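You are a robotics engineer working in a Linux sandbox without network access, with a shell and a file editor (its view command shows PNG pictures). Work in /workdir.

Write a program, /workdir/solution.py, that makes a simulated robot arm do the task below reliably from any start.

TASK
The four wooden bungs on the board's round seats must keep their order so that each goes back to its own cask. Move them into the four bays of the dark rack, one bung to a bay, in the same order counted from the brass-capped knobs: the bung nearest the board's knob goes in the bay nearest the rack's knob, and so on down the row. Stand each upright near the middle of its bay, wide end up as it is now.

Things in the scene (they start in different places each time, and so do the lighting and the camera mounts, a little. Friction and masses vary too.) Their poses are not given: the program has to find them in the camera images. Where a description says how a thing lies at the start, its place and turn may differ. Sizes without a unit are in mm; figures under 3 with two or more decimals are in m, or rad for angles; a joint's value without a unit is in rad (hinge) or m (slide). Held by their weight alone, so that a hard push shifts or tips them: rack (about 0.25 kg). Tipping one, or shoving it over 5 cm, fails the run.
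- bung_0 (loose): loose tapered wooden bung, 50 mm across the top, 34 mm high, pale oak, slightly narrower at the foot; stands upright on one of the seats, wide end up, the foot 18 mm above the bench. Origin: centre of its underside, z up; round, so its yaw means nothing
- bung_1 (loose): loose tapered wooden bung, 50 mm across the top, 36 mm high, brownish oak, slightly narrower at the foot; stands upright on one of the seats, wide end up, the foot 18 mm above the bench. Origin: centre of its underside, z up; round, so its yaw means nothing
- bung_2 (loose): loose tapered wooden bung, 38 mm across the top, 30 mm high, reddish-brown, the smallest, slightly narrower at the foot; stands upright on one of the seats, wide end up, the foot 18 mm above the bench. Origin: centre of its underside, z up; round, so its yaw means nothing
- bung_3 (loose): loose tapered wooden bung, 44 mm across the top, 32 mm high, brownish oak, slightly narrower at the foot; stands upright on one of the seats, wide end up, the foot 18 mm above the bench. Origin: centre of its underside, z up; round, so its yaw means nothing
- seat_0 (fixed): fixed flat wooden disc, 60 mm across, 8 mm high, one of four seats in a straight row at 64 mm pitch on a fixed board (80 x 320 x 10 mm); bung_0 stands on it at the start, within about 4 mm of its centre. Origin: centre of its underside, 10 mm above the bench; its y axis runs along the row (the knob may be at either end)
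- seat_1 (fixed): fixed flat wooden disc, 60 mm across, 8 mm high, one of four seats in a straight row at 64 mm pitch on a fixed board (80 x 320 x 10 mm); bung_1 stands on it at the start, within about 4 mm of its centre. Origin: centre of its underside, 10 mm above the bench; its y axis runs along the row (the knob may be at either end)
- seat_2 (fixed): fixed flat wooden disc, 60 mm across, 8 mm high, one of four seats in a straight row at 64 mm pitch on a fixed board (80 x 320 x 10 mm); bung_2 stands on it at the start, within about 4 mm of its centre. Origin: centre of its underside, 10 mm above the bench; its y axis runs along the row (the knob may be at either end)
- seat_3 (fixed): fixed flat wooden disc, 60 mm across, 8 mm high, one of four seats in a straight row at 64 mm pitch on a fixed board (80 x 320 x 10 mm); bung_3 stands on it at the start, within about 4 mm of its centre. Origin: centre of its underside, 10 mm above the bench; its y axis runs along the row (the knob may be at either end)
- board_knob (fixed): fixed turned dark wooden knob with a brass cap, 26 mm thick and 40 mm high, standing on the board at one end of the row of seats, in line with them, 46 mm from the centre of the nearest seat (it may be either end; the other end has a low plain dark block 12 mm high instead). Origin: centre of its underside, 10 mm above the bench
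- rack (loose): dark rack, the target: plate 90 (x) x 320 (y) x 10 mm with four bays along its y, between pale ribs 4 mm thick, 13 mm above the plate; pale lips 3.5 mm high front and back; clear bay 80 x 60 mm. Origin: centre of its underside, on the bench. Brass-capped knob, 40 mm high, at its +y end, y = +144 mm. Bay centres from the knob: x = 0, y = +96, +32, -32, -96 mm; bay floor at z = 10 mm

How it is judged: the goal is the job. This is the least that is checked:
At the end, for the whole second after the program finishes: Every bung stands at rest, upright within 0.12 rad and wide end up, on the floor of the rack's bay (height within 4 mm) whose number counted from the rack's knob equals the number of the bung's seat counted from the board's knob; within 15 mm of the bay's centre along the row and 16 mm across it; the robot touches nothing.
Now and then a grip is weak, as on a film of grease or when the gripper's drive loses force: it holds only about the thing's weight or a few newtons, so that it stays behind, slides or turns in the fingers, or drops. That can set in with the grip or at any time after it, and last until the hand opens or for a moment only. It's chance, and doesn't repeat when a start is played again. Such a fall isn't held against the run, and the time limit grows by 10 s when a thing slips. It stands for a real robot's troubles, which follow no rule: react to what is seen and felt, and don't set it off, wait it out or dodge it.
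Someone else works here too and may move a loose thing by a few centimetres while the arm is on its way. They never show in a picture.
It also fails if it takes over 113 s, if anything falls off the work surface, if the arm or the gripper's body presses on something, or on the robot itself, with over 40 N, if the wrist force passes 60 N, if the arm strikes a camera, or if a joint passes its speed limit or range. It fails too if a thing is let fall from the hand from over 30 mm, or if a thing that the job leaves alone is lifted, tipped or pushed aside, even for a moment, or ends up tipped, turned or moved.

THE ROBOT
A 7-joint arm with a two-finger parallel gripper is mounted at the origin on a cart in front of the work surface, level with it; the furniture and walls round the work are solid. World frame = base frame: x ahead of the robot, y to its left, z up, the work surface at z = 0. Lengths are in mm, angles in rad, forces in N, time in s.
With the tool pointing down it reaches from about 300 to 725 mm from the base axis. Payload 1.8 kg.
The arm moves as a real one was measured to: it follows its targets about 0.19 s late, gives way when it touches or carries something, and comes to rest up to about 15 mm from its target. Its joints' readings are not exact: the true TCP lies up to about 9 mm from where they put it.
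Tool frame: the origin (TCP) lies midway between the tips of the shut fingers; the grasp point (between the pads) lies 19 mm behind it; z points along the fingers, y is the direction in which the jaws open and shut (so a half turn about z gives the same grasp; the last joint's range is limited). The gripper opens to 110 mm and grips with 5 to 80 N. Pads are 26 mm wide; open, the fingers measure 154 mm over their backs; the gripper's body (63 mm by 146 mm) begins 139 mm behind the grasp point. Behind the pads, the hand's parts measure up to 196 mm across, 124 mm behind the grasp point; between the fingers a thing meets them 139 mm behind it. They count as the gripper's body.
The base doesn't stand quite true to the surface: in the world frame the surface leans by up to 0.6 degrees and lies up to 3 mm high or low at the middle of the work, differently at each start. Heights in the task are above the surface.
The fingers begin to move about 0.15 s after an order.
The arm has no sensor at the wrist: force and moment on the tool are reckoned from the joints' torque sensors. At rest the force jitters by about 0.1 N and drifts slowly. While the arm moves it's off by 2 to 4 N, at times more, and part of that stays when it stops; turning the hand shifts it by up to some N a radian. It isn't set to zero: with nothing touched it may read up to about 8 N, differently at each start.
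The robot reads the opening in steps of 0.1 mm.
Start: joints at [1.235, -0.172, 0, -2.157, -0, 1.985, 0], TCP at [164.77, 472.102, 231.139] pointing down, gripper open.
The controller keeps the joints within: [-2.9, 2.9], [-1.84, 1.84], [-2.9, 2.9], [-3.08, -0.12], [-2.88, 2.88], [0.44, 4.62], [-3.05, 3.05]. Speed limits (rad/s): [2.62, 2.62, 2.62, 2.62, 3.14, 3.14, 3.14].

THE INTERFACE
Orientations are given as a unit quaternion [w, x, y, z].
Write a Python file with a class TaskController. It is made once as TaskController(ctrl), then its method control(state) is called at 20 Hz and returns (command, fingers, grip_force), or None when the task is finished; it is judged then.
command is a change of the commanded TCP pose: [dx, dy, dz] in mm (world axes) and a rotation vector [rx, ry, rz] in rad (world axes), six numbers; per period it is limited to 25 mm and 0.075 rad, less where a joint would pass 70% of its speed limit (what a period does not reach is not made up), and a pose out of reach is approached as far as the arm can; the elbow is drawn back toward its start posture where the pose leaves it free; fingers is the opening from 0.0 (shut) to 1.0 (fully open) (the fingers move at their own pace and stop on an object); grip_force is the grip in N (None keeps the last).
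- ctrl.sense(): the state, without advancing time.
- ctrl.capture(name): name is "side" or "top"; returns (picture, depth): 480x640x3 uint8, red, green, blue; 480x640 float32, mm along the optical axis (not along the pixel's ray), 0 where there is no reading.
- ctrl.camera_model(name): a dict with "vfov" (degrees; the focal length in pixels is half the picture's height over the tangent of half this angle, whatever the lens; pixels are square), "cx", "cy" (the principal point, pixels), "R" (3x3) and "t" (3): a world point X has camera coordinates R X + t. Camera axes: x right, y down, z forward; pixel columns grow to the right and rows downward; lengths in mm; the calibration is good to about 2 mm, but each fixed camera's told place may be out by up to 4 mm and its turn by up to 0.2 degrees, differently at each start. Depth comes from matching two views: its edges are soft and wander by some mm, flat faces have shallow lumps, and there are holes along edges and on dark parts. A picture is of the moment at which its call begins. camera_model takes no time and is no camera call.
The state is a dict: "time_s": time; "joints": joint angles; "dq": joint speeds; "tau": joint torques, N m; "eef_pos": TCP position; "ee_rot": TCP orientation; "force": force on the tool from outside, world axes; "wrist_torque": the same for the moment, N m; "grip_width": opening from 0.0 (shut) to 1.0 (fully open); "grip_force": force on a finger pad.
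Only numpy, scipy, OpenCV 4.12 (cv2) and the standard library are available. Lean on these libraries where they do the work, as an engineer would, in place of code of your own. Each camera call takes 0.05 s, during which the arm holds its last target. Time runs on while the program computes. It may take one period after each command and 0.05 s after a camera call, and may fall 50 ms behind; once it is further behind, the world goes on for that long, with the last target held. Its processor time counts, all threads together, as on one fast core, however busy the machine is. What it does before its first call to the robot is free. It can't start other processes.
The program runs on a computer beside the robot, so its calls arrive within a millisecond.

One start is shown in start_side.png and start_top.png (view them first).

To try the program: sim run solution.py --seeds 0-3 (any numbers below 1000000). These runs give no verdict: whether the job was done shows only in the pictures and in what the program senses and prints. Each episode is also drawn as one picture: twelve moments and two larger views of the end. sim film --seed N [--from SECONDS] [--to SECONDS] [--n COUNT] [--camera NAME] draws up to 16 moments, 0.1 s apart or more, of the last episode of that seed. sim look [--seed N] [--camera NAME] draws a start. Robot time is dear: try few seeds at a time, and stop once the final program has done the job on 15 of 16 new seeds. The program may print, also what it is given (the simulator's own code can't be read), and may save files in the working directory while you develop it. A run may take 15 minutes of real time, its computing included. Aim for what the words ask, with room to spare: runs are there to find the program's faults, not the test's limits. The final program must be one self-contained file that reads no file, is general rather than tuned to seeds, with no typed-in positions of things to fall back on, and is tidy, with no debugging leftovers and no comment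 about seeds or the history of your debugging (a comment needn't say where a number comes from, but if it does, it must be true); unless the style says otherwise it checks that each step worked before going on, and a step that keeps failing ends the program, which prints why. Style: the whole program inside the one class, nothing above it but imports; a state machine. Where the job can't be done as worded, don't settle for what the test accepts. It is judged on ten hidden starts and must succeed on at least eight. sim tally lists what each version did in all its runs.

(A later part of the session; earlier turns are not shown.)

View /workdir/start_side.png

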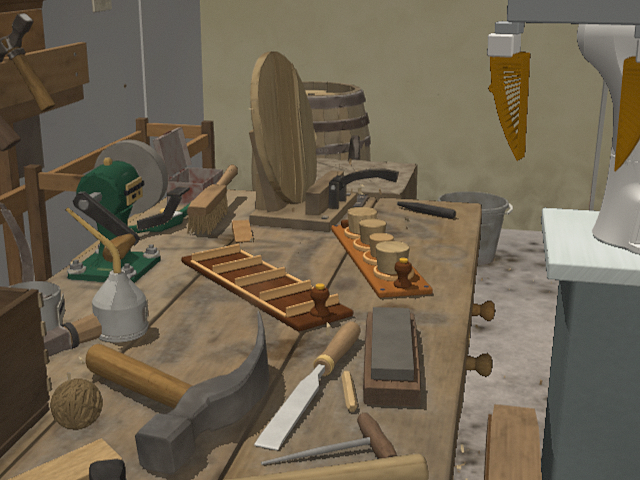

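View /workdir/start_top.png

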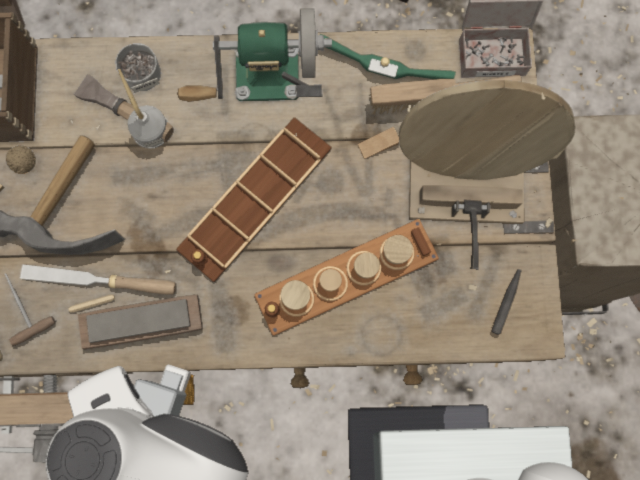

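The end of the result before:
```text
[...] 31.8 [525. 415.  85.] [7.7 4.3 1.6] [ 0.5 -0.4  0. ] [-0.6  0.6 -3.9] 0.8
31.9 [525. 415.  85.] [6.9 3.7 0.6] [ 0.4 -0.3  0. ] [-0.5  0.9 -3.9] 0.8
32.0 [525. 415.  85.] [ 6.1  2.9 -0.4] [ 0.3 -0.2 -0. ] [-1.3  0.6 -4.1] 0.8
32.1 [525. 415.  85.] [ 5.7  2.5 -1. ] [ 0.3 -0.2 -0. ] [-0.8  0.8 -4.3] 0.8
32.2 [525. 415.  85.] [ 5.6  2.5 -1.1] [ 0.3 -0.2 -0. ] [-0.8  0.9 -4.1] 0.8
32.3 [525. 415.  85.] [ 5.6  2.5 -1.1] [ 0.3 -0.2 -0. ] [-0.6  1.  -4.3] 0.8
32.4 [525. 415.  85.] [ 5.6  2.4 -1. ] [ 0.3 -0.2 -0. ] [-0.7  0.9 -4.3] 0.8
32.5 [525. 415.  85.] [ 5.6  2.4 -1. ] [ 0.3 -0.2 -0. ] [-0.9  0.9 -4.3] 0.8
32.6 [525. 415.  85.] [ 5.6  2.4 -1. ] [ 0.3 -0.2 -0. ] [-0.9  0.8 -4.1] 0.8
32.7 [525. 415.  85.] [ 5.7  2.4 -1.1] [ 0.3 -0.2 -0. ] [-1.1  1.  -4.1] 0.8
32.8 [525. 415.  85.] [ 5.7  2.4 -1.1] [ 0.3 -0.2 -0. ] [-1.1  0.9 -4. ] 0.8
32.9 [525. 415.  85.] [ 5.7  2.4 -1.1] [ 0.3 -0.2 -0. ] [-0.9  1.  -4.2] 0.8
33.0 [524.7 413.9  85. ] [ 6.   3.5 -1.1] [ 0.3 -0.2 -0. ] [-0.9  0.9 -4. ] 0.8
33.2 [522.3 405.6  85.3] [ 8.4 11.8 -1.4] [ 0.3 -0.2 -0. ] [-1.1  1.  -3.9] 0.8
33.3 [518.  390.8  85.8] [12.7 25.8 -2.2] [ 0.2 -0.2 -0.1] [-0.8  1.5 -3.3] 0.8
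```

View /workdir/top_all.png

View /workdir/side_all.png

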